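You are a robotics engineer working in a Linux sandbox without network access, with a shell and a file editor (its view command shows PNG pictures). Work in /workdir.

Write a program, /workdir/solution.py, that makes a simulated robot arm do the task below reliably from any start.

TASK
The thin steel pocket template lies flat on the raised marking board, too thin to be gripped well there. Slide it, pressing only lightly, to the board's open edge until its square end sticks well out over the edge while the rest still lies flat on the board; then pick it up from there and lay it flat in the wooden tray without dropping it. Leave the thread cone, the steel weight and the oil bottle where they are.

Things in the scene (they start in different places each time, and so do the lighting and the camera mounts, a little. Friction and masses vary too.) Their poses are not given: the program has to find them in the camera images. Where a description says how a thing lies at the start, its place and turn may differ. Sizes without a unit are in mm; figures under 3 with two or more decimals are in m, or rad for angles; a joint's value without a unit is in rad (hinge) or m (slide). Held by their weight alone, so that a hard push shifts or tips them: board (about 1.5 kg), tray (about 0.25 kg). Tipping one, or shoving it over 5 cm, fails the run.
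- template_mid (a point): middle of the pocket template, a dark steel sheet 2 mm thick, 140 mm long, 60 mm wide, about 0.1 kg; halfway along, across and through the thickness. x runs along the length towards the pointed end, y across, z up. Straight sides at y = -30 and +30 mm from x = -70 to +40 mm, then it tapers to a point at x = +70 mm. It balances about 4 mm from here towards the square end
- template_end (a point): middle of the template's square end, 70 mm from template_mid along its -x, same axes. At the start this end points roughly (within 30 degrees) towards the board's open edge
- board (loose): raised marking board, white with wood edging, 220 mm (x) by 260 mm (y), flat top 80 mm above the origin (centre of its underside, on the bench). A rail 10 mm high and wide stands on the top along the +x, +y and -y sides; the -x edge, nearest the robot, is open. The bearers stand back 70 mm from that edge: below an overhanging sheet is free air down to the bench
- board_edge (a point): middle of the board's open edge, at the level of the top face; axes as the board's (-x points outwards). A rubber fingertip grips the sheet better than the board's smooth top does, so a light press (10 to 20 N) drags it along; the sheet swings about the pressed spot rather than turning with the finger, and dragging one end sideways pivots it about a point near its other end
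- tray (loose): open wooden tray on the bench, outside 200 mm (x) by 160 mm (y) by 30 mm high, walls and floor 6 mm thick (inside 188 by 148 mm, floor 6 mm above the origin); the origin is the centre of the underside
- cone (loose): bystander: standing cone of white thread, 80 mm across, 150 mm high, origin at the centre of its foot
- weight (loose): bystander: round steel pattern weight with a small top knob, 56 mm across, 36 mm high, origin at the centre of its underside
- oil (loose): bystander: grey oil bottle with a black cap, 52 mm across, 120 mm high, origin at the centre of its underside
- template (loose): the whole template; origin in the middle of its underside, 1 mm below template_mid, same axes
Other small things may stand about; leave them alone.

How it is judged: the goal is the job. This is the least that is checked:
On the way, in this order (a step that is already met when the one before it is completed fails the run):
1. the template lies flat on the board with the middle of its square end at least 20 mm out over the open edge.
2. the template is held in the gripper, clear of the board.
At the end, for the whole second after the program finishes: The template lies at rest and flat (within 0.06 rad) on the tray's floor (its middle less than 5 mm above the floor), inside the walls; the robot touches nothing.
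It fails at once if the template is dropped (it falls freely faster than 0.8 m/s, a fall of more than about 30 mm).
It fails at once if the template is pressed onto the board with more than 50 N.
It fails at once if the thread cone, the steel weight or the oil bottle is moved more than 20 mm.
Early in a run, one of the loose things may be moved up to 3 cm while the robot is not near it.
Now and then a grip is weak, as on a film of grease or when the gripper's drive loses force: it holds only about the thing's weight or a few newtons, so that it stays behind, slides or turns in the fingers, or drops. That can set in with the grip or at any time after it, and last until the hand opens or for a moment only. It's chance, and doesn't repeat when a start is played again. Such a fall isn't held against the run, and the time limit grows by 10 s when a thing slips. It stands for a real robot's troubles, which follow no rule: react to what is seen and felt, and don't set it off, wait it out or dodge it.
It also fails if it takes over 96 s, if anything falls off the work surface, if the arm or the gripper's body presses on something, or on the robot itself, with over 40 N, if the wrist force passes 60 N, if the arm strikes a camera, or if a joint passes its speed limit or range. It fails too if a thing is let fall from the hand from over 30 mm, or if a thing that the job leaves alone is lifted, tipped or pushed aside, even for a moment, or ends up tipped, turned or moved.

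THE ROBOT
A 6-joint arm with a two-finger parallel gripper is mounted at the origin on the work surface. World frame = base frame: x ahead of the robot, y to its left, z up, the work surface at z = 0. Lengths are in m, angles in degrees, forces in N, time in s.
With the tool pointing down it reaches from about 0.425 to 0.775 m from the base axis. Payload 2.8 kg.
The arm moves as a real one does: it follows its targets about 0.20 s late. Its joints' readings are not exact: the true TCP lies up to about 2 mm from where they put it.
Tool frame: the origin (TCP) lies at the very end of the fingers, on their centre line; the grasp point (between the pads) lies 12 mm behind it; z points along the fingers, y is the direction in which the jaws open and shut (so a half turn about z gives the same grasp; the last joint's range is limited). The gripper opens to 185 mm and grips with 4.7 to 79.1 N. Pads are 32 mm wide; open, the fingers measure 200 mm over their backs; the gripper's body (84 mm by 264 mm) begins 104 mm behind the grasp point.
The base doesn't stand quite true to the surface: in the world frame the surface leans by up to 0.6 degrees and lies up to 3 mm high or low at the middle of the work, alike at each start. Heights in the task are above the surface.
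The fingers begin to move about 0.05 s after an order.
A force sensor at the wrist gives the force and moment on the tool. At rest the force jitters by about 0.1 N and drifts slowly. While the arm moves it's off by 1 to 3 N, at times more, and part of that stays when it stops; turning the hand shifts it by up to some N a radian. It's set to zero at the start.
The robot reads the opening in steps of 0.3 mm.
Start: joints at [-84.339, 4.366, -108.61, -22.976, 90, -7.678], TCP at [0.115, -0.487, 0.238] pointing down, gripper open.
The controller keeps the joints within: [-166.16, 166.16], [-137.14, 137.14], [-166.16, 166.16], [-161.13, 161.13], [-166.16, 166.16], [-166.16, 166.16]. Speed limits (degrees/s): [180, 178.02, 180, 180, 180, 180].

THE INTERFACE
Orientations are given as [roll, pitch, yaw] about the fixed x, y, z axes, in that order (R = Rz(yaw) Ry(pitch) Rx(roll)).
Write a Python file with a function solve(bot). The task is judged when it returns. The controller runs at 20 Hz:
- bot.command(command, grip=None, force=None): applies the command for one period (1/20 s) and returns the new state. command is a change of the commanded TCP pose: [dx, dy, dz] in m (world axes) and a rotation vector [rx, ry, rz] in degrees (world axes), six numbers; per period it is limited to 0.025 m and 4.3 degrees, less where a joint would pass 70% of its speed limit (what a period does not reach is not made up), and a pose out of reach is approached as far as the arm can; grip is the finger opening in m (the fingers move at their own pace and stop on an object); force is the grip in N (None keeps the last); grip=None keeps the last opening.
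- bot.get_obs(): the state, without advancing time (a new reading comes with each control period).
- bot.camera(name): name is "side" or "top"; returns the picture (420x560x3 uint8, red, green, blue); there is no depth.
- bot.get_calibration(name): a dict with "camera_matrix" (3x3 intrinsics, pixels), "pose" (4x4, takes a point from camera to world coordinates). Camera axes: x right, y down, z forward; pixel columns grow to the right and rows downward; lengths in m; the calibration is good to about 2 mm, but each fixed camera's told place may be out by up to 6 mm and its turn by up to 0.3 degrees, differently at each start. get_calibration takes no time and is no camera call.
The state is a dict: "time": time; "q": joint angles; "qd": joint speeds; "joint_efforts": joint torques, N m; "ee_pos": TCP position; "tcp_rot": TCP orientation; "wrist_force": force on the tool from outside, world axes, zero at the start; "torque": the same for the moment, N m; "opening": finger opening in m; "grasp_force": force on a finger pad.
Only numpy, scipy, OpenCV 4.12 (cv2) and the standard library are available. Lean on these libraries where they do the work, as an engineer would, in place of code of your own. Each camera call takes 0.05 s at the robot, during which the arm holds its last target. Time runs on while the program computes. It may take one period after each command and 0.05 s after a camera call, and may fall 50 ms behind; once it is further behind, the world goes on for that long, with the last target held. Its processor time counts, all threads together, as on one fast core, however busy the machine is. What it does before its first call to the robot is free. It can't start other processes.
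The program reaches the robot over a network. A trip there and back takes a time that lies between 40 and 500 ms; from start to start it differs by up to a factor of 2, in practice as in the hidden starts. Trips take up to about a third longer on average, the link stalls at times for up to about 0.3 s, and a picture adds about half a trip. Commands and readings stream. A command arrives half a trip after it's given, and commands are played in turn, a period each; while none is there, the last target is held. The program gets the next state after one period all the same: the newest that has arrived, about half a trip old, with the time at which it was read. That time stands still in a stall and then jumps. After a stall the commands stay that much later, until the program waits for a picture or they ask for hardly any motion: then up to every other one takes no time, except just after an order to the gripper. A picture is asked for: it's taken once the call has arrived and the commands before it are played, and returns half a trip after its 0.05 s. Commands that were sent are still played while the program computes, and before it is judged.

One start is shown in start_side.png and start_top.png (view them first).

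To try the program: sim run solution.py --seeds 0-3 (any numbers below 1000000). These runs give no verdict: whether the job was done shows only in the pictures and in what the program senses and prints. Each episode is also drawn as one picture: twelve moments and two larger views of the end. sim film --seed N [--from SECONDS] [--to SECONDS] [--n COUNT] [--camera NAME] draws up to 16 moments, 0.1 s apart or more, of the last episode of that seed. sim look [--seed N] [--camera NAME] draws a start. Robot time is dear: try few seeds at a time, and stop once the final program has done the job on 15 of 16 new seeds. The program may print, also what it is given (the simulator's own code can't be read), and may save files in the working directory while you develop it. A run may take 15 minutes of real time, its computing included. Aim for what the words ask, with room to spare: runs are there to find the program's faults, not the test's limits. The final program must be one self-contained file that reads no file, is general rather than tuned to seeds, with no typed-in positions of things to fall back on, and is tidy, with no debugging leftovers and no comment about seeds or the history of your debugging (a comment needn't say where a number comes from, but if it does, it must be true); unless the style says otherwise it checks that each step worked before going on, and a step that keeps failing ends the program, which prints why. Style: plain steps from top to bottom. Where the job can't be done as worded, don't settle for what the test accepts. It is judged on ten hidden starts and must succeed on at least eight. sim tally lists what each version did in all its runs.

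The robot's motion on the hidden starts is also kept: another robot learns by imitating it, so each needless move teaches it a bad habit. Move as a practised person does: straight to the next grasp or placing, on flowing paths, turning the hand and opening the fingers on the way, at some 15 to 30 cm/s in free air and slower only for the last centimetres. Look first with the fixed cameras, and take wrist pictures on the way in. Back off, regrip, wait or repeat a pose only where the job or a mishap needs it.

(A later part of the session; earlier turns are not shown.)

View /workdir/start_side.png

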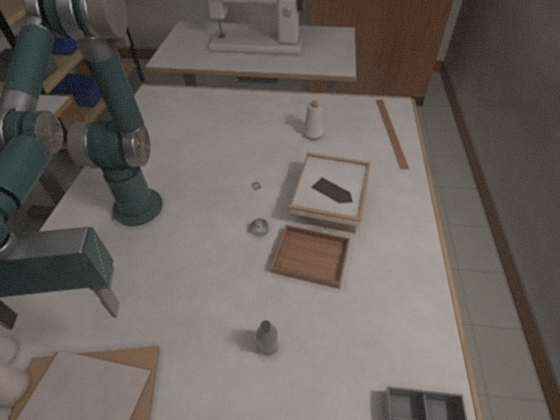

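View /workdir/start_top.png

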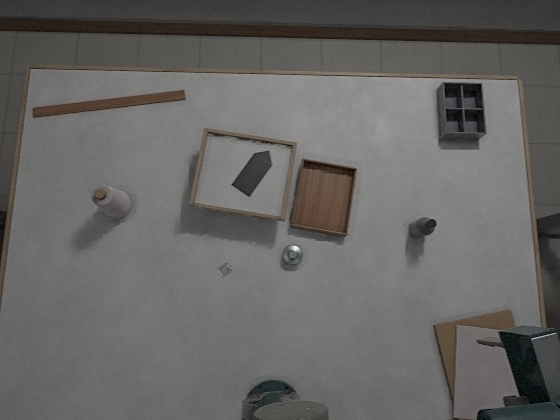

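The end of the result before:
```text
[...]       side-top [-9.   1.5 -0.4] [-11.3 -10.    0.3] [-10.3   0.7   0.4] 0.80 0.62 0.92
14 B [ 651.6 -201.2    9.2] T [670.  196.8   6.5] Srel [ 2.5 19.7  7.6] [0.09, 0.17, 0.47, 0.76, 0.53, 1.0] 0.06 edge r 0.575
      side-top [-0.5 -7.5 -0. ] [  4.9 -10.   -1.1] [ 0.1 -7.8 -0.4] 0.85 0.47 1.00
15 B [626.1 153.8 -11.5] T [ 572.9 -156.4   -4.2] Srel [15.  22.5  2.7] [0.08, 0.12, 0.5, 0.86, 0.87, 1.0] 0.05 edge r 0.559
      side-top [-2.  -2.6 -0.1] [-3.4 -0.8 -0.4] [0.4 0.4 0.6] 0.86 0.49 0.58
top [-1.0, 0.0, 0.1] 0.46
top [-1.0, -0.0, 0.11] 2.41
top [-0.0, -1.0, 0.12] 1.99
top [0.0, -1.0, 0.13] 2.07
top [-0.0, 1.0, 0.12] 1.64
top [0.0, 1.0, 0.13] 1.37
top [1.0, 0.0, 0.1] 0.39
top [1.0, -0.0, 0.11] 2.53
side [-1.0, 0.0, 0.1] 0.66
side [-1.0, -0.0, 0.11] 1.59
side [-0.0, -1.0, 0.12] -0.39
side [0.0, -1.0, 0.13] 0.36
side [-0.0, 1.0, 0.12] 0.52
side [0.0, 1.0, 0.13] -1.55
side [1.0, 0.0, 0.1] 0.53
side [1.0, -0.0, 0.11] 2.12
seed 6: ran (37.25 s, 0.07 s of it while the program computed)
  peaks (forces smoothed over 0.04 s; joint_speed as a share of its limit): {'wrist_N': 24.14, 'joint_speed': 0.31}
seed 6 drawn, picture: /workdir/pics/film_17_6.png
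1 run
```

View /workdir/pics/film_17_6.png

```bash
cd /workdir; cat > p1.py <<'E'
import pickle,numpy as np,cv2,sys
np.set_printoptions(suppress=True,precision=2,linewidth=200)
log,pics,b,t,s=pickle.load(open('e1.pkl','rb'))
for i,(tag,cp,o) in enumerate(log):
    if (i%3==0 and tag not in('fly','carry')) or i%10==0: print(i,tag,'%.2f'%o['time'],cp*1000,(o['ee_pos']-cp)*1000,o['wrist_force'],o['torque']*1000//1,'%.1f %.1f'%(o['opening']*1000,o['grasp_force']))
ims=[]
for n,im,c,o in pics[2:]:
    T=np.linalg.inv(c['pose']);p=c['camera_matrix']@(T[:3,:3]@(o['ee_pos']*[1,1,0]+[.03,0,.08])+T[:3,3]);u,v=(p[:2]/p[2]).astype(int)
    ims.append(cv2.convertScaleAbs(cv2.resize(im[v-65:v+65,u-65:u+65,::-1],None,fx=3.5,fy=3.5,interpolation=cv2.INTER_CUBIC),alpha=1.4))
while len(ims)%4: ims.append(ims[0]*0)
cv2.imwrite('z.png',np.vstack([np.hstack(ims[i:i+4]) for i in range(0,len(ims),4)]))
E
python3 p1.py
```

View /workdir/z.png

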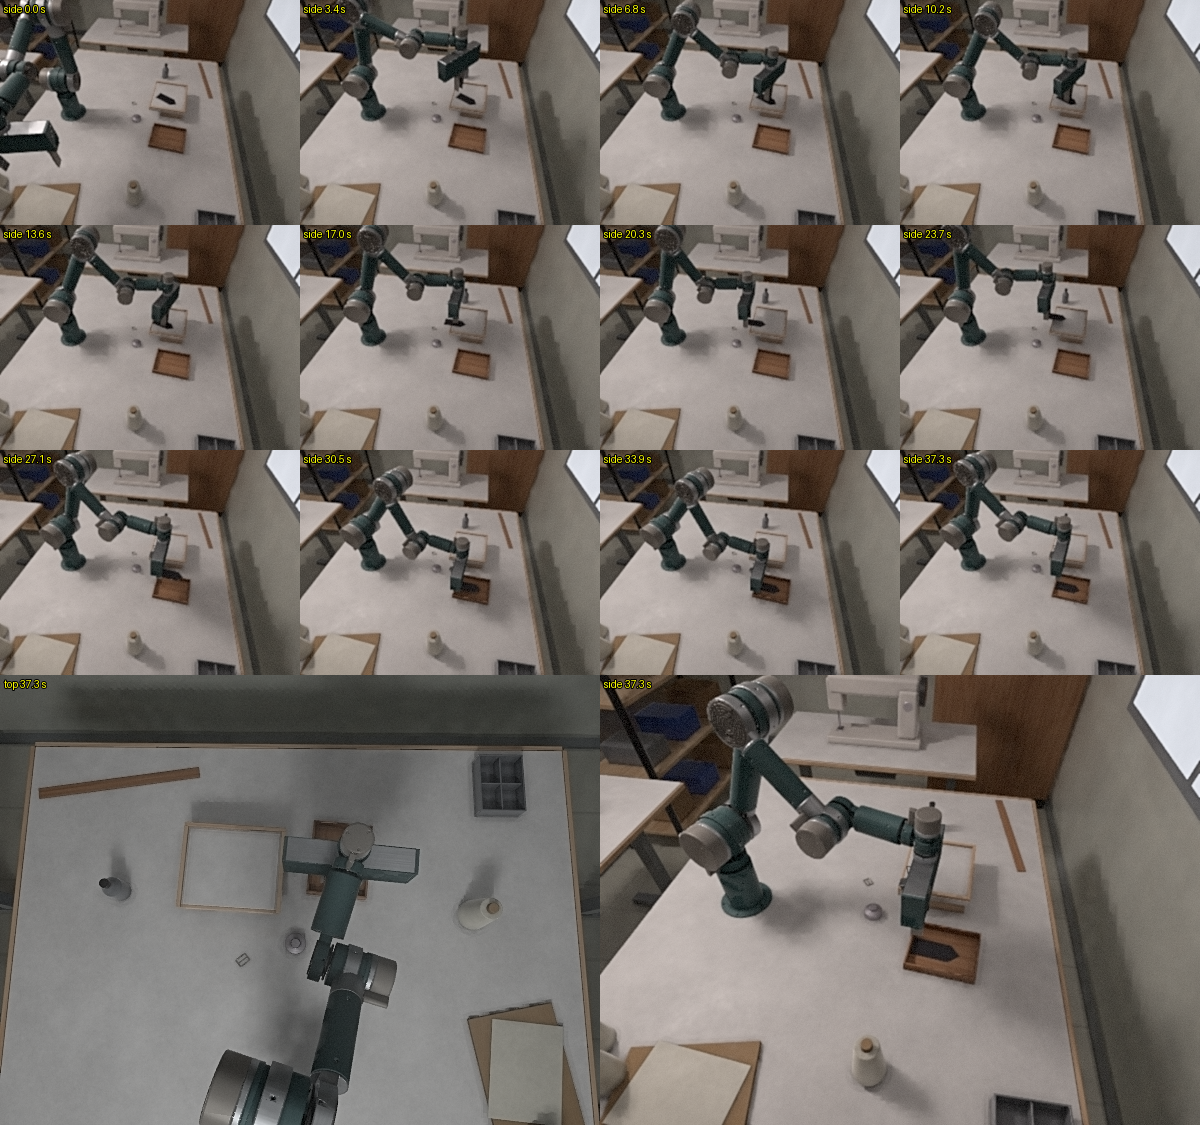

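```text
0 fly 0.57 [ 115.7  -485.5   237.66] [-0.37 -0.54  0.06] [-0.04 -0.12  0.13] [-10.  -1.  -2.] 184.7 0.0
10 fly 0.95 [ 157.68 -431.59  236.11] [-40.46 -52.03   1.78] [-0.68 -0.11 -0.29] [-60.  52.  20.] 145.7 0.0
20 fly 1.57 [ 250.2 -312.8  232.7] [ -93.49 -120.9     3.95] [-0.37 -1.83  0.89] [-43.  59.   1.] 30.9 0.0
30 fly 2.05 [ 366.66 -163.27  228.4 ] [-122.42 -162.58    7.2 ] [-1.65  0.35 -0.37] [  9.  25. -10.] 25.9 0.0
40 fly 2.57 [480.45 -17.15 224.2 ] [-120.91 -153.69    4.18] [-0.73  0.26  0.5 ] [28. 48. -9.] 25.9 0.0
50 fly 3.07 [564.99  91.4  221.07] [ -93.08 -116.89    3.79] [-1.69  0.67  0.52] [ 32.  29. -23.] 25.9 0.0
60 desc 3.57 [594.08 128.74 219.37] [-34.96 -43.11   3.76] [-2.51 -0.27 -0.41] [ 46.  46. -25.] 25.9 0.0
63 desc 3.72 [594.08 128.74 210.74] [-18.62 -21.73  11.75] [-2.4   0.46 -0.22] [ 60.  52. -29.] 25.9 0.0
66 desc 3.86 [594.08 128.74 194.3 ] [-8.36 -8.2  27.68] [-2.37  0.7  -0.25] [ 74.  55. -33.] 25.9 0.0
69 desc 4.01 [594.08 128.74 172.98] [-2.38 -1.93 48.36] [-2.29  0.38  0.29] [ 43.  41. -37.] 25.9 0.0
70 desc 4.04 [594.08 128.74 165.29] [-1.85 -1.44 55.46] [-2.16  0.14  0.65] [ 29.  32. -44.] 25.9 0.0
72 desc 4.17 [594.08 128.74 149.71] [ 0.3  -0.83 67.45] [-2.36  0.21  0.9 ] [ 14.  34. -26.] 25.9 0.0
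75 desc 4.31 [594.08 128.74 127.41] [ 1.53 -0.64 78.18] [-2.69  0.53  0.6 ] [ 14.  82. -34.] 25.9 0.0
78 desc 4.47 [594.08 128.74 109.02] [ 1.2  -0.62 76.13] [-2.64  0.01  0.26] [ -1.  81. -37.] 25.9 0.0
80 desc 4.56 [594.08 128.74 100.37] [ 1.26 -0.62 71.5 ] [-2.91 -0.26  0.22] [ 17.  67. -42.] 25.9 0.0
81 desc 4.62 [594.08 128.74  97.46] [ 1.24 -0.61 65.6 ] [-2.52  0.04  0.24] [ 11.  67. -34.] 25.9 0.0
84 w 4.76 [594.08 128.74  95.  ] [ 1.05 -0.64 46.53] [-2.13 -0.34  0.35] [ 11.  84. -29.] 25.9 0.0
87 w 4.90 [594.08 128.74  95.  ] [ 0.77 -0.66 27.02] [-2.47  0.47 -0.68] [ 10.  78. -31.] 25.9 0.0
90 w 5.07 [594.08 128.74  95.  ] [ 0.33 -0.7   9.96] [-2.52 -0.18 -0.35] [ -4.  74. -44.] 25.9 0.0
93 w 5.22 [594.08 128.74  95.  ] [ 0.08 -0.75  2.96] [-2.97  0.04 -0.51] [  9.  92. -34.] 25.9 0.0
96 touch 5.90 [594.08 128.74  94.8 ] [ 0.1  -0.44  1.11] [-2.67  0.    0.07] [ 13.  61. -41.] 25.9 0.0
99 touch 6.05 [594.08 128.74  94.2 ] [ 0.05 -0.42  1.64] [-2.7  -0.02  0.22] [  6.  76. -38.] 25.9 0.0
100 touch 6.10 [594.08 128.74  94.  ] [ 0.08 -0.43  1.83] [-2.61  0.02  0.14] [  8.  76. -45.] 25.9 0.0
102 touch 6.20 [594.08 128.74  93.6 ] [ 0.09 -0.45  2.1 ] [-2.66  0.06  0.22] [  4.  63. -34.] 25.9 0.0
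105 touch 6.35 [594.08 128.74  93.  ] [ 0.08 -0.44  2.24] [-2.58  0.13  0.15] [  9.  77. -45.] 25.9 0.0
108 touch 6.50 [594.08 128.74  92.4 ] [ 0.02 -0.41  2.19] [-2.8  -0.03 -0.04] [ 22.  71. -38.] 25.9 0.0
110 touch 6.59 [594.08 128.74  92.  ] [ 0.05 -0.44  2.25] [-2.67 -0.04 -0.03] [ 14.  63. -42.] 25.9 0.0
111 touch 6.65 [594.08 128.74  91.8 ] [ 0.04 -0.45  2.21] [-2.79 -0.13 -0.14] [  7.  69. -37.] 25.9 0.0
114 touch 6.80 [594.08 128.74  91.2 ] [ 0.04 -0.43  2.22] [-2.59  0.02  0.09] [ 19.  72. -29.] 25.9 0.0
117 touch 6.95 [594.08 128.74  90.6 ] [ 0.04 -0.44  2.21] [-2.68  0.06  0.22] [ 12.  67. -35.] 25.9 0.0
120 touch 7.10 [594.08 128.74  90.  ] [ 0.06 -0.47  2.24] [-2.84  0.04  0.14] [ 16.  85. -43.] 25.9 0.0
123 touch 7.25 [594.08 128.74  89.4 ] [ 0.05 -0.48  2.23] [-2.73 -0.02  0.04] [  6.  81. -41.] 25.9 0.0
126 touch 7.39 [594.08 128.74  88.8 ] [ 0.04 -0.43  2.28] [-2.66  0.07  0.28] [ 11.  75. -29.] 25.9 0.0
129 touch 7.55 [594.08 128.74  88.2 ] [ 0.06 -0.41  2.26] [-2.58 -0.2   0.05] [  8.  69. -42.] 25.9 0.0
130 touch 7.58 [594.08 128.74  88.  ] [ 0.06 -0.44  2.3 ] [-2.61 -0.35  0.16] [ 10.  69. -30.] 25.9 0.0
132 touch 7.69 [594.08 128.74  87.6 ] [ 0.05 -0.44  2.29] [-2.57  0.14  0.2 ] [ 12.  68. -29.] 25.9 0.0
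135 touch 7.84 [594.08 128.74  87.  ] [ 0.05 -0.41  2.28] [-2.63  0.09  0.21] [ 20.  76. -50.] 25.9 0.0
138 touch 7.99 [594.08 128.74  86.4 ] [ 0.05 -0.41  2.27] [-2.66  0.12  0.14] [ 20.  78. -44.] 25.9 0.0
140 touch 8.09 [594.08 128.74  86.  ] [ 0.04 -0.44  2.25] [-2.63 -0.04  0.19] [ 17.  78. -43.] 25.9 0.0
141 touch 8.13 [594.08 128.74  85.8 ] [ 0.03 -0.44  2.27] [-2.75 -0.11  0.23] [ 12.  75. -42.] 25.9 0.0
144 touch 8.30 [594.08 128.74  85.2 ] [ 0.05 -0.43  2.25] [-2.68 -0.06  0.01] [ 15.  65. -36.] 25.9 0.0
147 touch 8.45 [594.08 128.74  84.6 ] [ 0.05 -0.44  2.22] [-2.62  0.08  0.22] [  8.  76. -42.] 25.9 0.0
150 touch 8.60 [594.08 128.74  84.  ] [ 0.05 -0.46  2.23] [-2.72  0.11  0.22] [  9.  66. -40.] 25.9 0.0
153 touch 8.74 [594.08 128.74  83.4 ] [ 0.05 -0.44  2.27] [-2.65  0.21  0.29] [ 19.  80. -43.] 25.9 0.0
156 touch 8.89 [594.08 128.74  82.8 ] [ 0.05 -0.46  2.26] [-2.86  0.02  0.31] [  8.  72. -36.] 25.9 0.0
159 touch 9.03 [594.08 128.74  82.2 ] [ 0.04 -0.44  2.29] [-2.64  0.04  0.23] [ 13.  70. -36.] 25.9 0.0
160 touch 9.07 [594.08 128.74  82.  ] [ 0.04 -0.46  2.35] [-2.53  0.16  0.08] [ 10.  81. -38.] 25.9 0.0
162 touch 9.19 [594.08 128.74  81.6 ] [ 0.03 -0.43  2.26] [-2.68 -0.1   0.13] [ 14.  68. -33.] 25.9 0.0
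165 w 9.35 [594.08 128.74  81.2 ] [ 0.25 -0.42  2.28] [-3.   -0.22  2.19] [-13. 254. -25.] 25.9 1.1
168 w 9.50 [594.08 128.74  81.2 ] [ 0.71 -0.38  2.28] [-3.84 -0.53  6.36] [-69. 494. -16.] 25.9 3.1
170 w 9.58 [594.08 128.74  81.2 ] [ 0.96 -0.35  2.29] [-4.01 -0.31  7.64] [-78. 564. -19.] 25.9 3.7
171 w 9.65 [594.08 128.74  81.2 ] [ 1.07 -0.34  2.28] [-4.17 -0.19  7.98] [-90. 602. -24.] 25.9 3.9
174 w 9.80 [594.08 128.74  81.2 ] [ 1.18 -0.3   2.3 ] [-4.09 -0.39  8.36] [-104.  610.  -26.] 25.9 4.1
177 w 9.95 [594.08 128.74  81.2 ] [ 1.2  -0.34  2.3 ] [-4.25 -0.34  8.36] [-100.  641.  -16.] 25.9 4.1
180 press 10.10 [594.08 128.74  81.16] [ 1.19 -0.32  2.33] [-4.34 -0.28  8.47] [-110.  651.  -34.] 25.9 4.2
183 press 10.23 [594.08 128.74  81.02] [ 1.18 -0.32  2.45] [-4.25 -0.29  8.41] [-105.  642.  -27.] 25.9 4.2
186 press 10.39 [594.08 128.74  80.88] [ 1.18 -0.32  2.6 ] [-4.56 -0.38  8.42] [-103.  682.  -26.] 25.9 4.2
189 press 10.48 [594.08 128.74  80.74] [ 1.19 -0.31  2.74] [-4.25 -0.25  8.17] [-101.  614.  -33.] 25.9 4.0
190 press 10.48 [594.08 128.74  80.7 ] [ 1.19 -0.31  2.79] [-4.25 -0.25  8.17] [-101.  614.  -33.] 25.9 4.0
192 press 10.69 [594.08 128.74  80.62] [ 1.33 -0.31  2.84] [-4.73 -0.37 10.23] [-132.  729.  -19.] 25.9 5.0
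195 press 10.84 [594.08 128.74  80.54] [ 1.43 -0.3   2.93] [-4.73 -0.32 10.58] [-136.  761.  -40.] 25.9 5.2
198 press 10.98 [594.08 128.74  80.47] [ 1.57 -0.26  3.  ] [-5.04 -0.26 11.11] [-144.  789.  -28.] 25.9 5.5
200 press 11.10 [594.08 128.74  80.44] [ 1.64 -0.3   3.05] [-4.88 -0.27 11.34] [-154.  804.  -33.] 25.9 5.6
201 press 11.14 [594.08 128.74  80.42] [ 1.62 -0.26  3.03] [-4.88 -0.4  11.45] [-153.  806.  -33.] 25.9 5.6
204 press 11.30 [594.08 128.74  80.38] [ 1.73 -0.28  3.07] [-5.07 -0.39 11.75] [-162.  827.  -36.] 25.9 5.8
207 press 11.43 [594.08 128.74  80.35] [ 1.78 -0.27  3.15] [-4.9  -0.42 11.93] [-162.  850.  -32.] 25.9 5.9
210 slide 11.87 [594.03 128.74  80.32] [ 1.89 -0.27  3.15] [-5.   -0.37 12.18] [-177.  868.  -29.] 25.9 6.1
213 slide 11.99 [593.35 128.8   80.3 ] [ 2.57 -0.32  3.16] [-5.24 -0.49 12.4 ] [-177.  893.  -31.] 25.9 6.1
216 slide 12.18 [591.92 128.92  80.28] [ 4.03 -0.43  3.19] [-4.6  -0.38 11.83] [-150.  768.  -29.] 25.9 5.8
219 slide 12.22 [589.81 129.1   80.27] [ 6.13 -0.61  3.2 ] [-4.18 -0.21 13.06] [-135.  653.  -30.] 25.9 6.4
220 slide 12.22 [588.96 129.17  80.28] [ 6.97 -0.68  3.19] [-4.18 -0.21 13.06] [-135.  653.  -30.] 25.9 6.4
222 slide 12.47 [587.08 129.32  80.36] [ 8.82 -0.8   3.05] [-4.47  0.97 23.21] [  72.  787. -179.] 25.9 11.5
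225 slide 12.62 [583.83 129.59  80.66] [11.95 -1.08  2.84] [ 0.41  1.69 20.07] [ 304. -360.  -92.] 25.9 10.0
228 slide 12.77 [580.11 129.9   80.88] [14.27 -1.59  2.59] [ 0.88  0.27 20.18] [ -39. -557.  -69.] 25.9 10.1
230 slide 12.88 [577.41 130.13  81.02] [15.23 -2.01  2.46] [ 0.49  0.72 19.82] [ -43. -562.  -73.] 25.9 9.9
231 slide 12.93 [576.   130.24  81.09] [15.71 -2.19  2.41] [ 0.57  0.48 19.72] [ -51. -535.  -72.] 25.9 9.8
234 slide 13.07 [571.58 130.61  81.28] [17.06 -2.84  2.21] [ 1.11 -0.47 18.64] [-128. -530.  -46.] 25.9 9.4
237 slide 13.22 [566.91 131.    81.45] [17.74 -2.98  2.07] [ 0.76 -0.35 17.98] [-174. -512.  -58.] 25.9 9.1
240 slide 13.38 [562.08 131.4   81.59] [18.37 -3.09  1.94] [ 0.31 -0.33 17.41] [-141. -495.  -61.] 25.9 8.8
243 slide 13.52 [557.14 131.81  81.72] [19.04 -3.17  1.81] [ 0.22  0.14 16.62] [-131. -505.  -69.] 25.9 8.5
246 slide 13.68 [552.19 132.22  81.83] [19.   -3.2   1.71] [ 0.32 -0.5  16.56] [-113. -492.  -73.] 25.9 8.2
249 slide 13.82 [547.28 132.63  81.94] [19.02 -3.2   1.65] [ 0.28 -0.55 16.32] [ -94. -482.  -97.] 25.9 8.0
250 slide 13.86 [545.67 132.77  81.97] [19.51 -3.23  1.61] [ 0.18 -0.63 16.32] [ -97. -485.  -69.] 25.9 8.0
252 slide 13.97 [542.49 133.03  82.03] [19.06 -3.19  1.55] [-0.22 -0.52 15.26] [ -71. -490.  -88.] 25.9 7.8
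255 slide 14.10 [537.9  133.41  82.1 ] [19.2  -3.22  1.52] [-0.67 -0.43 15.46] [ -56. -487.  -94.] 25.9 7.7
258 slide 14.27 [533.57 133.77  82.18] [17.93 -3.15  1.39] [-0.33 -0.76 14.8 ] [ -36. -501.  -83.] 25.9 7.4
260 slide 14.38 [530.87 134.    82.21] [17.06 -3.07  1.31] [-0.62 -0.9  14.63] [ -14. -503.  -80.] 25.9 7.2
261 slide 14.42 [529.59 134.1   82.23] [17.01 -3.08  1.29] [-0.98 -0.28 14.06] [ -18. -509.  -77.] 25.9 7.1
264 slide 14.57 [526.02 134.4   82.27] [15.86 -2.99  1.22] [-0.48 -0.73 13.86] [   1. -528.  -71.] 25.9 6.9
267 slide 14.59 [522.93 134.66  82.29] [18.19 -3.2   1.19] [-0.38 -0.47 13.9 ] [  14. -537.  -82.] 25.9 6.8
270 slide 14.88 [520.4  134.87  82.32] [12.67 -2.74  1.11] [-0.7  -0.81 12.85] [  23. -567.  -83.] 25.9 6.5
273 slide 15.02 [518.51 135.02  82.32] [11.47 -2.68  1.08] [-1.2  -0.85 12.87] [  40. -577.  -82.] 25.9 6.3
276 slide 15.18 [517.32 135.12  82.32] [ 9.73 -2.52  1.04] [-1.05 -0.81 12.42] [  39. -599.  -83.] 25.9 6.2
279 slide 15.32 [516.9  135.16  82.3 ] [ 7.59 -2.34  1.05] [-1.02 -0.97 12.33] [  30. -592.  -77.] 25.9 6.1
280 w 15.36 [516.9  135.16  82.3 ] [ 6.89 -2.31  1.02] [-1.24 -0.86 12.36] [  21. -590.  -81.] 25.9 6.1
282 w 15.47 [516.9  135.16  82.3 ] [ 5.34 -2.18  0.98] [-1.41 -0.96 12.02] [  16. -597.  -90.] 25.9 6.0
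285 w 15.60 [516.9  135.16  82.3 ] [ 3.93 -2.08  0.98] [-1.26 -0.92 11.79] [   9. -593.  -90.] 25.9 6.0
288 w 15.76 [516.9  135.16  82.3 ] [ 3.   -2.01  0.97] [-1.32 -0.92 11.87] [   6. -619.  -91.] 25.9 6.0
290 up 16.19 [516.9  135.16  82.69] [ 2.66 -1.96  0.53] [-1.12 -0.94 11.88] [  14. -639. -106.] 25.9 5.9
291 up 16.24 [516.9  135.16  83.78] [ 2.66 -1.98 -0.56] [-1.22 -0.85 11.84] [  21. -635.  -93.] 25.9 5.9
294 up 16.38 [516.9  135.16  89.82] [ 2.66 -1.97 -6.58] [-1.2  -0.87 11.63] [   8. -603.  -91.] 25.9 5.8
297 up 16.54 [516.9  135.16  97.11] [  2.2   -2.01 -13.21] [-2.46 -0.74  2.09] [ 44. -65. -81.] 25.9 0.7
300 up 16.69 [516.9  135.16 101.91] [ -1.7   -2.   -16.13] [-3.2  -1.07 -0.41] [ -3.  93. -68.] 25.9 0.0
303 over 16.84 [514.46 135.29 102.3 ] [ 0.11 -1.56 -9.52] [-3.75 -0.63  0.05] [ -4. 108. -77.] 25.9 0.0
306 over 16.99 [503.7  135.89 102.3 ] [12.87 -1.59 -2.03] [-3.73 -1.12  0.36] [ -3.  82. -76.] 28.1 0.0
309 over 17.05 [488.45 136.74 102.3 ] [28.16 -2.36 -0.66] [-3.56 -1.08  0.37] [ -1.  69. -73.] 36.2 0.0
310 over 17.05 [483.14 137.03 102.3 ] [33.46 -2.65 -0.66] [-3.56 -1.08  0.37] [ -1.  69. -73.] 36.2 0.0
312 over 17.29 [473.19 137.58 102.3 ] [35.57 -2.37  1.16] [-4.81 -0.7  -0.26] [ -3. 148. -88.] 80.5 0.0
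315 over 17.44 [462.44 138.18 102.3 ] [40.36 -2.66  0.96] [-3.04 -0.74 -0.11] [-18.  48. -85.] 89.5 0.0
318 w 17.57 [459.99 138.31 102.3 ] [33.15 -2.36  0.78] [-2.6  -0.89 -0.51] [-16.  68. -81.] 89.9 0.0
320 w 17.69 [459.99 138.31 102.3 ] [20.91 -1.68  0.73] [-4.04 -0.4  -0.59] [ -6. 114. -81.] 89.9 0.0
321 w 17.74 [459.99 138.31 102.3 ] [16.31 -1.4   0.8 ] [-3.91 -1.03  0.33] [-17. 124. -94.] 89.9 0.0
324 w 17.88 [459.99 138.31 102.3 ] [ 5.91 -0.8   0.9 ] [-3.66 -0.81  0.41] [ -6. 137. -81.] 89.9 0.0
327 w 18.04 [459.99 138.31 102.3 ] [ 1.34 -0.55  0.91] [-3.77 -0.94  0.01] [ -8. 123. -79.] 89.9 0.0
330 down 18.72 [459.99 138.31 100.66] [ 0.1  -0.54  2.45] [-3.54 -0.97  0.16] [ -4. 104. -82.] 89.9 0.0
333 down 18.87 [459.99 138.31  96.45] [ 0.08 -0.42  6.65] [-3.94 -0.8  -0.3 ] [ -4. 108. -87.] 89.9 0.0
336 down 19.02 [459.99 138.31  90.79] [ 0.9  -0.3  12.88] [-3.83 -0.72  0.61] [ -2. 110. -88.] 89.9 0.0
339 down 19.18 [459.99 138.31  84.77] [ 0.86 -0.33 15.2 ] [-4.07 -0.5   0.38] [ -4. 109. -75.] 89.9 0.0
340 down 19.23 [459.99 138.31  82.86] [ 0.62 -0.32 15.  ] [-4.2  -0.84 -0.14] [-13. 121. -75.] 89.9 0.0
342 down 19.32 [459.99 138.31  79.47] [ 0.25 -0.39 13.99] [-3.72 -0.88 -0.03] [ -7. 108. -76.] 89.9 0.0
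345 down 19.48 [459.99 138.31  76.  ] [ 0.05 -0.41 11.15] [-3.77 -0.87  0.2 ] [-25. 104. -77.] 89.9 0.0
348 w 19.61 [459.99 138.31  75.24] [-0.04 -0.44  6.97] [-3.52 -1.14  0.38] [-12. 108. -71.] 89.9 0.0
350 w 19.73 [459.99 138.31  75.24] [-0.1  -0.44  3.61] [-3.61 -0.67  0.21] [-20. 112. -82.] 89.9 0.0
351 w 19.77 [459.99 138.31  75.24] [-0.11 -0.45  2.73] [-3.75 -1.14 -0.01] [-17. 105. -89.] 89.9 0.0
354 w 19.91 [459.99 138.31  75.24] [-0.05 -0.44  1.24] [-3.6  -0.63  0.05] [-11. 108. -89.] 89.9 0.0
357 w 20.07 [459.99 138.31  75.24] [ 0.14 -0.41  1.06] [-3.73 -0.66  0.25] [-12. 116. -74.] 89.9 0.0
360 close 20.15 [459.99 138.31  75.24] [ 0.17 -0.4   1.05] [-3.71 -0.5   0.35] [  4. 104. -92.] 89.9 0.0
363 close 20.37 [459.99 138.31  75.24] [ 0.11 -0.41  0.93] [-3.78 -0.65  0.27] [-18. 118. -88.] 81.1 0.0
366 close 20.52 [459.99 138.31  75.24] [ 0.07 -0.41  0.83] [-3.76 -0.65  0.64] [ 12. 108. -77.] 59.3 39.9
369 close 20.65 [459.99 138.31  75.24] [ 0.08 -0.4   0.85] [-3.77 -0.58  0.46] [ 38.  96. -91.] 59.3 39.8
370 close 20.69 [459.99 138.31  75.24] [ 0.05 -0.42  0.85] [-3.66 -0.63  0.52] [ 13. 103. -79.] 59.3 39.8
372 close 20.82 [459.99 138.31  75.24] [ 0.06 -0.42  0.85] [-3.72 -0.58  0.58] [ 14. 103. -85.] 59.3 39.8
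375 close 20.97 [459.99 138.31  75.24] [ 0.08 -0.41  0.86] [-3.89 -0.45  0.64] [ 21.  97. -72.] 59.3 39.8
378 close 21.12 [459.99 138.31  75.24] [ 0.09 -0.41  0.86] [-3.65 -0.57  0.56] [ 28.  94. -77.] 59.3 39.8
380 close 21.23 [459.99 138.31  75.24] [ 0.07 -0.41  0.86] [-3.67 -0.55  0.53] [ 20.  96. -78.] 59.3 39.8
381 close 21.27 [459.99 138.31  75.24] [ 0.08 -0.43  0.85] [-3.72 -0.56  0.46] [ 15.  87. -70.] 59.3 39.8
384 lift 21.67 [459.99 138.31  76.64] [ 0.08 -0.43 -0.56] [-3.82 -0.56  0.53] [ 33.  92. -76.] 59.3 39.8
387 lift 21.82 [459.99 138.31  83.05] [ 0.06 -0.39 -6.97] [-3.58 -0.55  0.41] [ 27. 103. -69.] 59.3 39.8
390 lift 21.99 [459.99 138.31  92.84] [ -0.41  -0.51 -16.83] [-2.83 -0.1   1.47] [  21. -110.  -72.] 59.3 39.8
393 lift 22.14 [459.99 138.31 103.98] [ -3.51  -0.95 -24.68] [-4.05 -1.2  -1.56] [-22. 185. -78.] 59.3 39.8
396 lift 22.28 [459.99 138.31 114.44] [ -1.19  -0.76 -25.12] [-3.83 -0.78 -0.89] [-12. 122. -80.] 59.3 39.8
399 lift 22.44 [459.99 138.31 122.2 ] [ -0.32  -0.61 -21.64] [-4.03 -0.77 -0.94] [  6. 142. -79.] 59.3 39.8
400 lift 22.49 [459.99 138.31 123.84] [ -0.15  -0.59 -19.6 ] [-3.64 -0.52 -1.07] [ -3. 145. -88.] 59.3 39.8
402 lift 22.59 [459.99 138.31 125.24] [  0.01  -0.58 -13.99] [-3.64 -0.76 -1.07] [  7. 149. -85.] 59.3 39.8
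405 w 22.73 [459.99 138.31 125.24] [ 0.28 -0.51 -5.62] [-3.74 -0.53 -0.61] [ -1. 160. -82.] 59.3 39.8
408 w 22.88 [459.99 138.31 125.24] [ 0.37 -0.49 -0.66] [-3.73 -0.48 -0.52] [ -2. 149. -82.] 59.3 39.8
410 w 22.98 [459.99 138.31 125.24] [ 0.12 -0.56  0.16] [-3.82 -0.68 -0.7 ] [  1. 157. -90.] 59.3 39.8
411 w 23.03 [459.99 138.31 125.24] [-0.04 -0.54  0.22] [-3.8  -0.98 -0.77] [-12. 150. -81.] 59.3 39.8
414 w 23.19 [459.99 138.31 125.24] [-0.11 -0.57  0.41] [-3.68 -1.01 -0.91] [ -1. 142. -77.] 59.3 39.8
417 w 23.34 [459.99 138.31 125.24] [-0.03 -0.56  0.6 ] [-3.65 -0.86 -0.94] [ -4. 142. -75.] 59.3 39.8
420 carry 24.02 [461.71 134.36 125.24] [-1.66  3.38  0.8 ] [-3.65 -0.93 -0.92] [ -9. 155. -89.] 59.3 39.8
430 carry 24.51 [486.67  77.16 125.24] [-18.9   45.2    2.92] [-3.98 -0.11 -0.94] [ 33. 167. -79.] 59.3 39.8
440 carry 25.02 [525.73 -12.37 125.24] [-27.07  62.35   1.08] [-3.63 -0.68 -0.52] [ 17. 149. -85.] 59.3 39.8
450 carry 25.51 [558.74 -88.04 125.24] [-22.53  51.32   1.01] [-3.11 -1.12 -1.16] [-19. 142. -85.] 59.3 39.8
459 w 25.97 [ 567.46 -108.04  125.24] [-5.3  11.77  0.8 ] [-3.28 -1.36 -0.84] [-40. 126. -82.] 59.3 39.8
460 w 26.01 [ 567.46 -108.04  125.24] [-3.96  8.67  0.81] [-3.57 -1.27 -0.76] [-40. 114. -75.] 59.3 39.8
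462 w 26.12 [ 567.46 -108.04  125.24] [-1.41  2.78  0.81] [-3.44 -1.26 -0.85] [-46. 116. -83.] 59.3 39.8
465 w 26.24 [ 567.46 -108.04  125.24] [-0.44  0.63  0.81] [-3.37 -0.91 -0.85] [-12. 141. -84.] 59.3 39.8
468 lower 26.98 [ 567.46 -108.04  124.89] [ 0.06 -0.5   1.18] [-3.63 -0.66 -0.8 ] [ -4. 160. -75.] 59.3 39.8
470 lower 27.08 [ 567.46 -108.04  122.24] [ 0.06 -0.52  3.82] [-3.59 -0.58 -0.72] [  4. 158. -87.] 59.3 39.8
471 lower 27.12 [ 567.46 -108.04  120.03] [ 0.07 -0.52  6.03] [-3.55 -0.67 -0.85] [  0. 152. -88.] 59.3 39.8
474 lower 27.28 [ 567.46 -108.04  110.45] [-0.07 -0.45 14.92] [-3.67 -0.62 -0.36] [  1. 145. -75.] 59.3 39.8
477 lower 27.43 [ 567.46 -108.04   97.44] [ 1.73 -1.05 26.31] [-3.45 -0.59 -0.41] [-16. 113. -79.] 59.3 39.8
480 lower 27.58 [ 567.46 -108.04   82.28] [ 1.46 -0.97 32.7 ] [-3.54 -0.66 -1.02] [ 13. 158. -75.] 59.3 39.8
483 lower 27.73 [ 567.46 -108.04   66.27] [ 0.52 -0.62 35.79] [-4.28 -0.9  -0.98] [  7. 162. -75.] 59.3 39.8
486 lower 27.88 [ 567.46 -108.04   50.68] [ 0.32 -0.59 36.81] [-3.75 -0.84 -0.83] [ -2. 148. -81.] 59.3 39.8
489 lower 28.02 [ 567.46 -108.04   36.81] [ 0.24 -0.57 35.97] [-3.   -0.87 -1.18] [-11. 144. -76.] 59.3 39.8
490 lower 28.08 [ 567.46 -108.04   32.79] [ 0.16 -0.54 34.01] [-3.38 -0.09 -0.43] [ -9. 153. -71.] 59.3 39.8
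492 lower 28.18 [ 567.46 -108.04   25.94] [ 0.15 -0.54 30.88] [-3.3  -0.42 -0.71] [ -2. 140. -66.] 59.3 39.8
495 lower 28.32 [ 567.46 -108.04   19.37] [ 0.02 -0.49 23.9 ] [-2.84 -1.12 -0.83] [  6. 150. -73.] 59.3 39.8
498 w 28.48 [ 567.46 -108.04   18.  ] [-0.09 -0.45 12.75] [-3.34 -0.37 -0.97] [ -4. 139. -61.] 59.3 39.8
500 w 28.58 [ 567.46 -108.04   18.  ] [-0.13 -0.44  6.97] [-3.66 -0.99 -1.1 ] [ -6. 149. -74.] 59.3 39.8
501 w 28.63 [ 567.46 -108.04   18.  ] [-0.15 -0.43  4.86] [-3.41 -0.88 -1.43] [ 11. 149. -77.] 59.3 39.8
504 w 28.78 [ 567.46 -108.04   18.  ] [-0.02 -0.49  1.74] [-3.46 -0.58 -1.02] [ -5. 155. -81.] 59.3 39.8
507 w 28.93 [ 567.46 -108.04   18.  ] [ 0.29 -0.59  1.41] [-3.8  -0.55 -0.87] [ -5. 157. -78.] 59.3 39.8
510 touch2 29.08 [ 567.46 -108.04   17.8 ] [ 0.25 -0.58  1.41] [-3.88 -0.8  -0.89] [-10. 151. -86.] 59.3 39.8
513 touch2 29.20 [ 567.46 -108.04   17.2 ] [ 0.17 -0.54  1.83] [-3.71 -0.8  -0.94] [ -7. 150. -80.] 59.3 39.8
516 touch2 29.37 [ 567.46 -108.04   16.6 ] [ 0.16 -0.55  2.25] [-3.79 -0.72 -0.88] [  2. 144. -87.] 59.3 39.8
519 touch2 29.53 [ 567.46 -108.04   16.  ] [ 0.08 -0.52  2.22] [-3.59 -0.75 -0.72] [ -1. 147. -75.] 59.3 39.8
520 touch2 29.58 [ 567.46 -108.04   15.8 ] [ 0.08 -0.49  2.24] [-3.42 -0.6  -0.81] [ -1. 140. -72.] 59.3 39.8
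522 touch2 29.66 [ 567.46 -108.04   15.4 ] [ 0.06 -0.52  2.31] [-3.49 -0.65 -0.91] [  1. 142. -66.] 59.3 39.8
525 touch2 29.83 [ 567.46 -108.04   14.8 ] [ 0.05 -0.51  2.21] [-3.58 -0.74 -0.81] [  5. 137. -80.] 59.3 39.8
528 touch2 29.98 [ 567.46 -108.04   14.2 ] [ 0.06 -0.5   2.24] [-3.54 -0.58 -0.65] [ -8. 147. -85.] 59.3 39.8
530 touch2 30.07 [ 567.46 -108.04   13.8 ] [ 0.06 -0.51  2.26] [-3.75 -0.53 -0.85] [  5. 154. -84.] 59.3 39.8
531 touch2 30.12 [ 567.46 -108.04   13.6 ] [ 0.07 -0.51  2.27] [-3.75 -0.66 -0.88] [  0. 154. -84.] 59.3 39.8
534 touch2 30.27 [ 567.46 -108.04   13.  ] [ 0.07 -0.52  2.28] [-3.65 -0.76 -0.61] [ -7. 155. -80.] 59.3 39.8
537 touch2 30.43 [ 567.46 -108.04   12.4 ] [ 0.05 -0.5   2.27] [-3.82 -0.78 -0.75] [ -9. 160. -81.] 59.3 39.8
540 touch2 30.57 [ 567.46 -108.04   11.8 ] [ 0.07 -0.52  2.27] [-3.8  -0.57 -0.86] [  2. 148. -83.] 59.3 39.8
543 touch2 30.73 [ 567.46 -108.04   11.2 ] [ 0.08 -0.51  2.24] [-3.5  -0.63 -0.91] [ -2. 147. -62.] 59.3 39.8
546 touch2 30.84 [ 567.46 -108.04   10.6 ] [ 0.06 -0.51  2.41] [-3.42 -0.58 -0.96] [  6. 149. -66.] 59.3 39.8
549 touch2 31.03 [ 567.46 -108.04   10.  ] [ 0.07 -0.53  2.25] [-3.59 -0.63 -0.76] [-10. 148. -91.] 59.3 39.8
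550 touch2 31.08 [ 567.46 -108.04    9.8 ] [ 0.04 -0.51  2.28] [-3.73 -0.55 -0.69] [  1. 156. -76.] 59.3 39.8
552 touch2 31.18 [ 567.46 -108.04    9.4 ] [ 0.03 -0.5   2.41] [-3.64 -0.76 -0.81] [ -3. 145. -90.] 59.3 39.8
555 touch2 31.33 [ 567.46 -108.04    8.8 ] [ 0.07 -0.53  2.54] [-3.79 -0.65 -0.79] [ -1. 155. -70.] 59.3 39.8
558 touch2 31.48 [ 567.46 -108.04    8.2 ] [ 0.06 -0.5   2.55] [-3.92 -0.78 -0.79] [  6. 154. -85.] 59.3 39.8
560 touch2 31.55 [ 567.46 -108.04    7.8 ] [ 0.06 -0.52  2.66] [-3.93 -0.74 -1.1 ] [  3. 143. -84.] 59.3 39.8
561 touch2 31.63 [ 567.46 -108.04    7.6 ] [ 0.06 -0.49  2.53] [-3.81 -0.74 -0.81] [ 10. 146. -91.] 59.3 39.8
564 touch2 31.77 [ 567.46 -108.04    7.  ] [ 0.07 -0.51  2.57] [-3.78 -0.74 -0.96] [ 12. 146. -84.] 59.3 39.8
567 touch2 31.93 [ 567.46 -108.04    6.4 ] [ 0.06 -0.52  2.53] [-4.   -0.61 -0.99] [  3. 154. -84.] 59.3 39.8
570 touch2 32.08 [ 567.46 -108.04    5.8 ] [ 0.06 -0.49  2.56] [-3.65 -0.6  -0.6 ] [  3. 155. -78.] 59.3 39.8
573 touch2 32.23 [ 567.46 -108.04    5.2 ] [ 0.04 -0.48  2.54] [-3.7  -0.72 -0.65] [ -2. 158. -78.] 59.3 39.9
576 w 32.38 [ 567.46 -108.04    5.  ] [ 0.48 -0.64  2.71] [-5.79 -0.17  5.56] [ 58. 681. -65.] 59.3 43.1
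579 w 32.53 [ 567.46 -108.04    5.  ] [ 0.95 -0.8   2.7 ] [-6.57  0.09 10.1 ] [189. 982. -62.] 59.3 45.4
580 w 32.58 [ 567.46 -108.04    5.  ] [ 1.08 -0.83  2.68] [-6.69  0.25 11.05] [ 245. 1051.  -65.] 59.3 45.9
582 w 32.67 [ 567.46 -108.04    5.  ] [ 1.3  -0.9   2.67] [-7.05  0.28 12.91] [ 312. 1165.  -63.] 59.3 46.8
585 open 33.12 [ 567.46 -108.04    5.  ] [ 1.48 -0.93  2.68] [-7.27  0.38 13.61] [ 348. 1214.  -66.] 59.3 47.2
588 open 33.27 [ 567.46 -108.04    5.  ] [ 1.46 -0.97  2.67] [-7.38  0.48 13.57] [ 357. 1225.  -49.] 59.3 47.2
590 open 33.36 [ 567.46 -108.04    5.  ] [ 1.54 -1.35  2.71] [-3.47 -3.71  9.47] [-535.  179.  -97.] 69.6 4.6
591 open 33.41 [ 567.46 -108.04    5.  ] [ 1.54 -1.48  2.7 ] [-3.52 -3.94  9.85] [-558.  154. -109.] 76.1 4.8
594 open 33.58 [ 567.46 -108.04    5.  ] [ 1.52 -1.6   2.7 ] [-3.29 -3.19  9.98] [-442.   83. -121.] 79.9 4.9
597 open 33.73 [ 567.46 -108.04    5.  ] [ 1.55 -1.64  2.72] [-3.31 -3.59  9.93] [-533.  102. -110.] 79.9 4.8
600 up 33.88 [ 567.46 -108.04    5.87] [ 1.54 -1.63  1.85] [-3.3  -3.54  9.92] [-525.  110. -105.] 79.9 4.8
603 up 34.02 [ 567.46 -108.04   17.48] [ 1.56 -1.62 -9.76] [-3.17 -3.51  9.89] [-520.  105. -113.] 79.9 4.8
606 up 34.16 [ 567.46 -108.04   38.81] [  1.53  -1.63 -31.12] [-3.08 -3.66  9.73] [-537.   81. -104.] 79.9 4.8
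609 up 34.33 [ 567.46 -108.04   65.  ] [ -2.23  -0.36 -53.3 ] [-3.12 -0.98 -1.91] [-69. -61. -96.] 79.9 0.3
610 up 34.37 [ 567.46 -108.04   73.97] [ -2.98  -0.12 -58.38] [-2.62 -0.95 -1.32] [-62. -40. -96.] 79.9 0.3
612 up 34.48 [ 567.46 -108.04   91.19] [ -3.63   0.08 -61.73] [-3.64 -0.15 -1.04] [-24.  92. -77.] 79.9 0.0
615 up 34.62 [ 567.46 -108.04  112.52] [ -2.87  -0.15 -58.61] [-3.87 -0.32 -0.12] [-19.  79. -81.] 79.9 0.0
618 up 34.76 [ 567.46 -108.04  124.13] [ -2.25  -0.35 -47.39] [-3.43 -0.71  0.01] [ -8.  90. -69.] 79.9 0.0
620 w 34.88 [ 567.46 -108.04  125.  ] [ -2.02  -0.39 -30.32] [-3.78  0.68  0.25] [ -4.  89. -89.] 79.9 0.0
621 w 34.92 [ 567.46 -108.04  125.  ] [ -1.91  -0.45 -23.43] [-3.98 -0.51  0.56] [-12.  94. -81.] 79.9 0.0
624 w 35.08 [ 567.46 -108.04  125.  ] [-1.49 -0.58 -8.16] [-3.58 -0.45  1.07] [ -2. 102. -82.] 79.9 0.0
627 w 35.23 [ 567.46 -108.04  125.  ] [-0.93 -0.76 -2.21] [-3.49 -0.63  0.19] [-12.  86. -74.] 79.9 0.0
```

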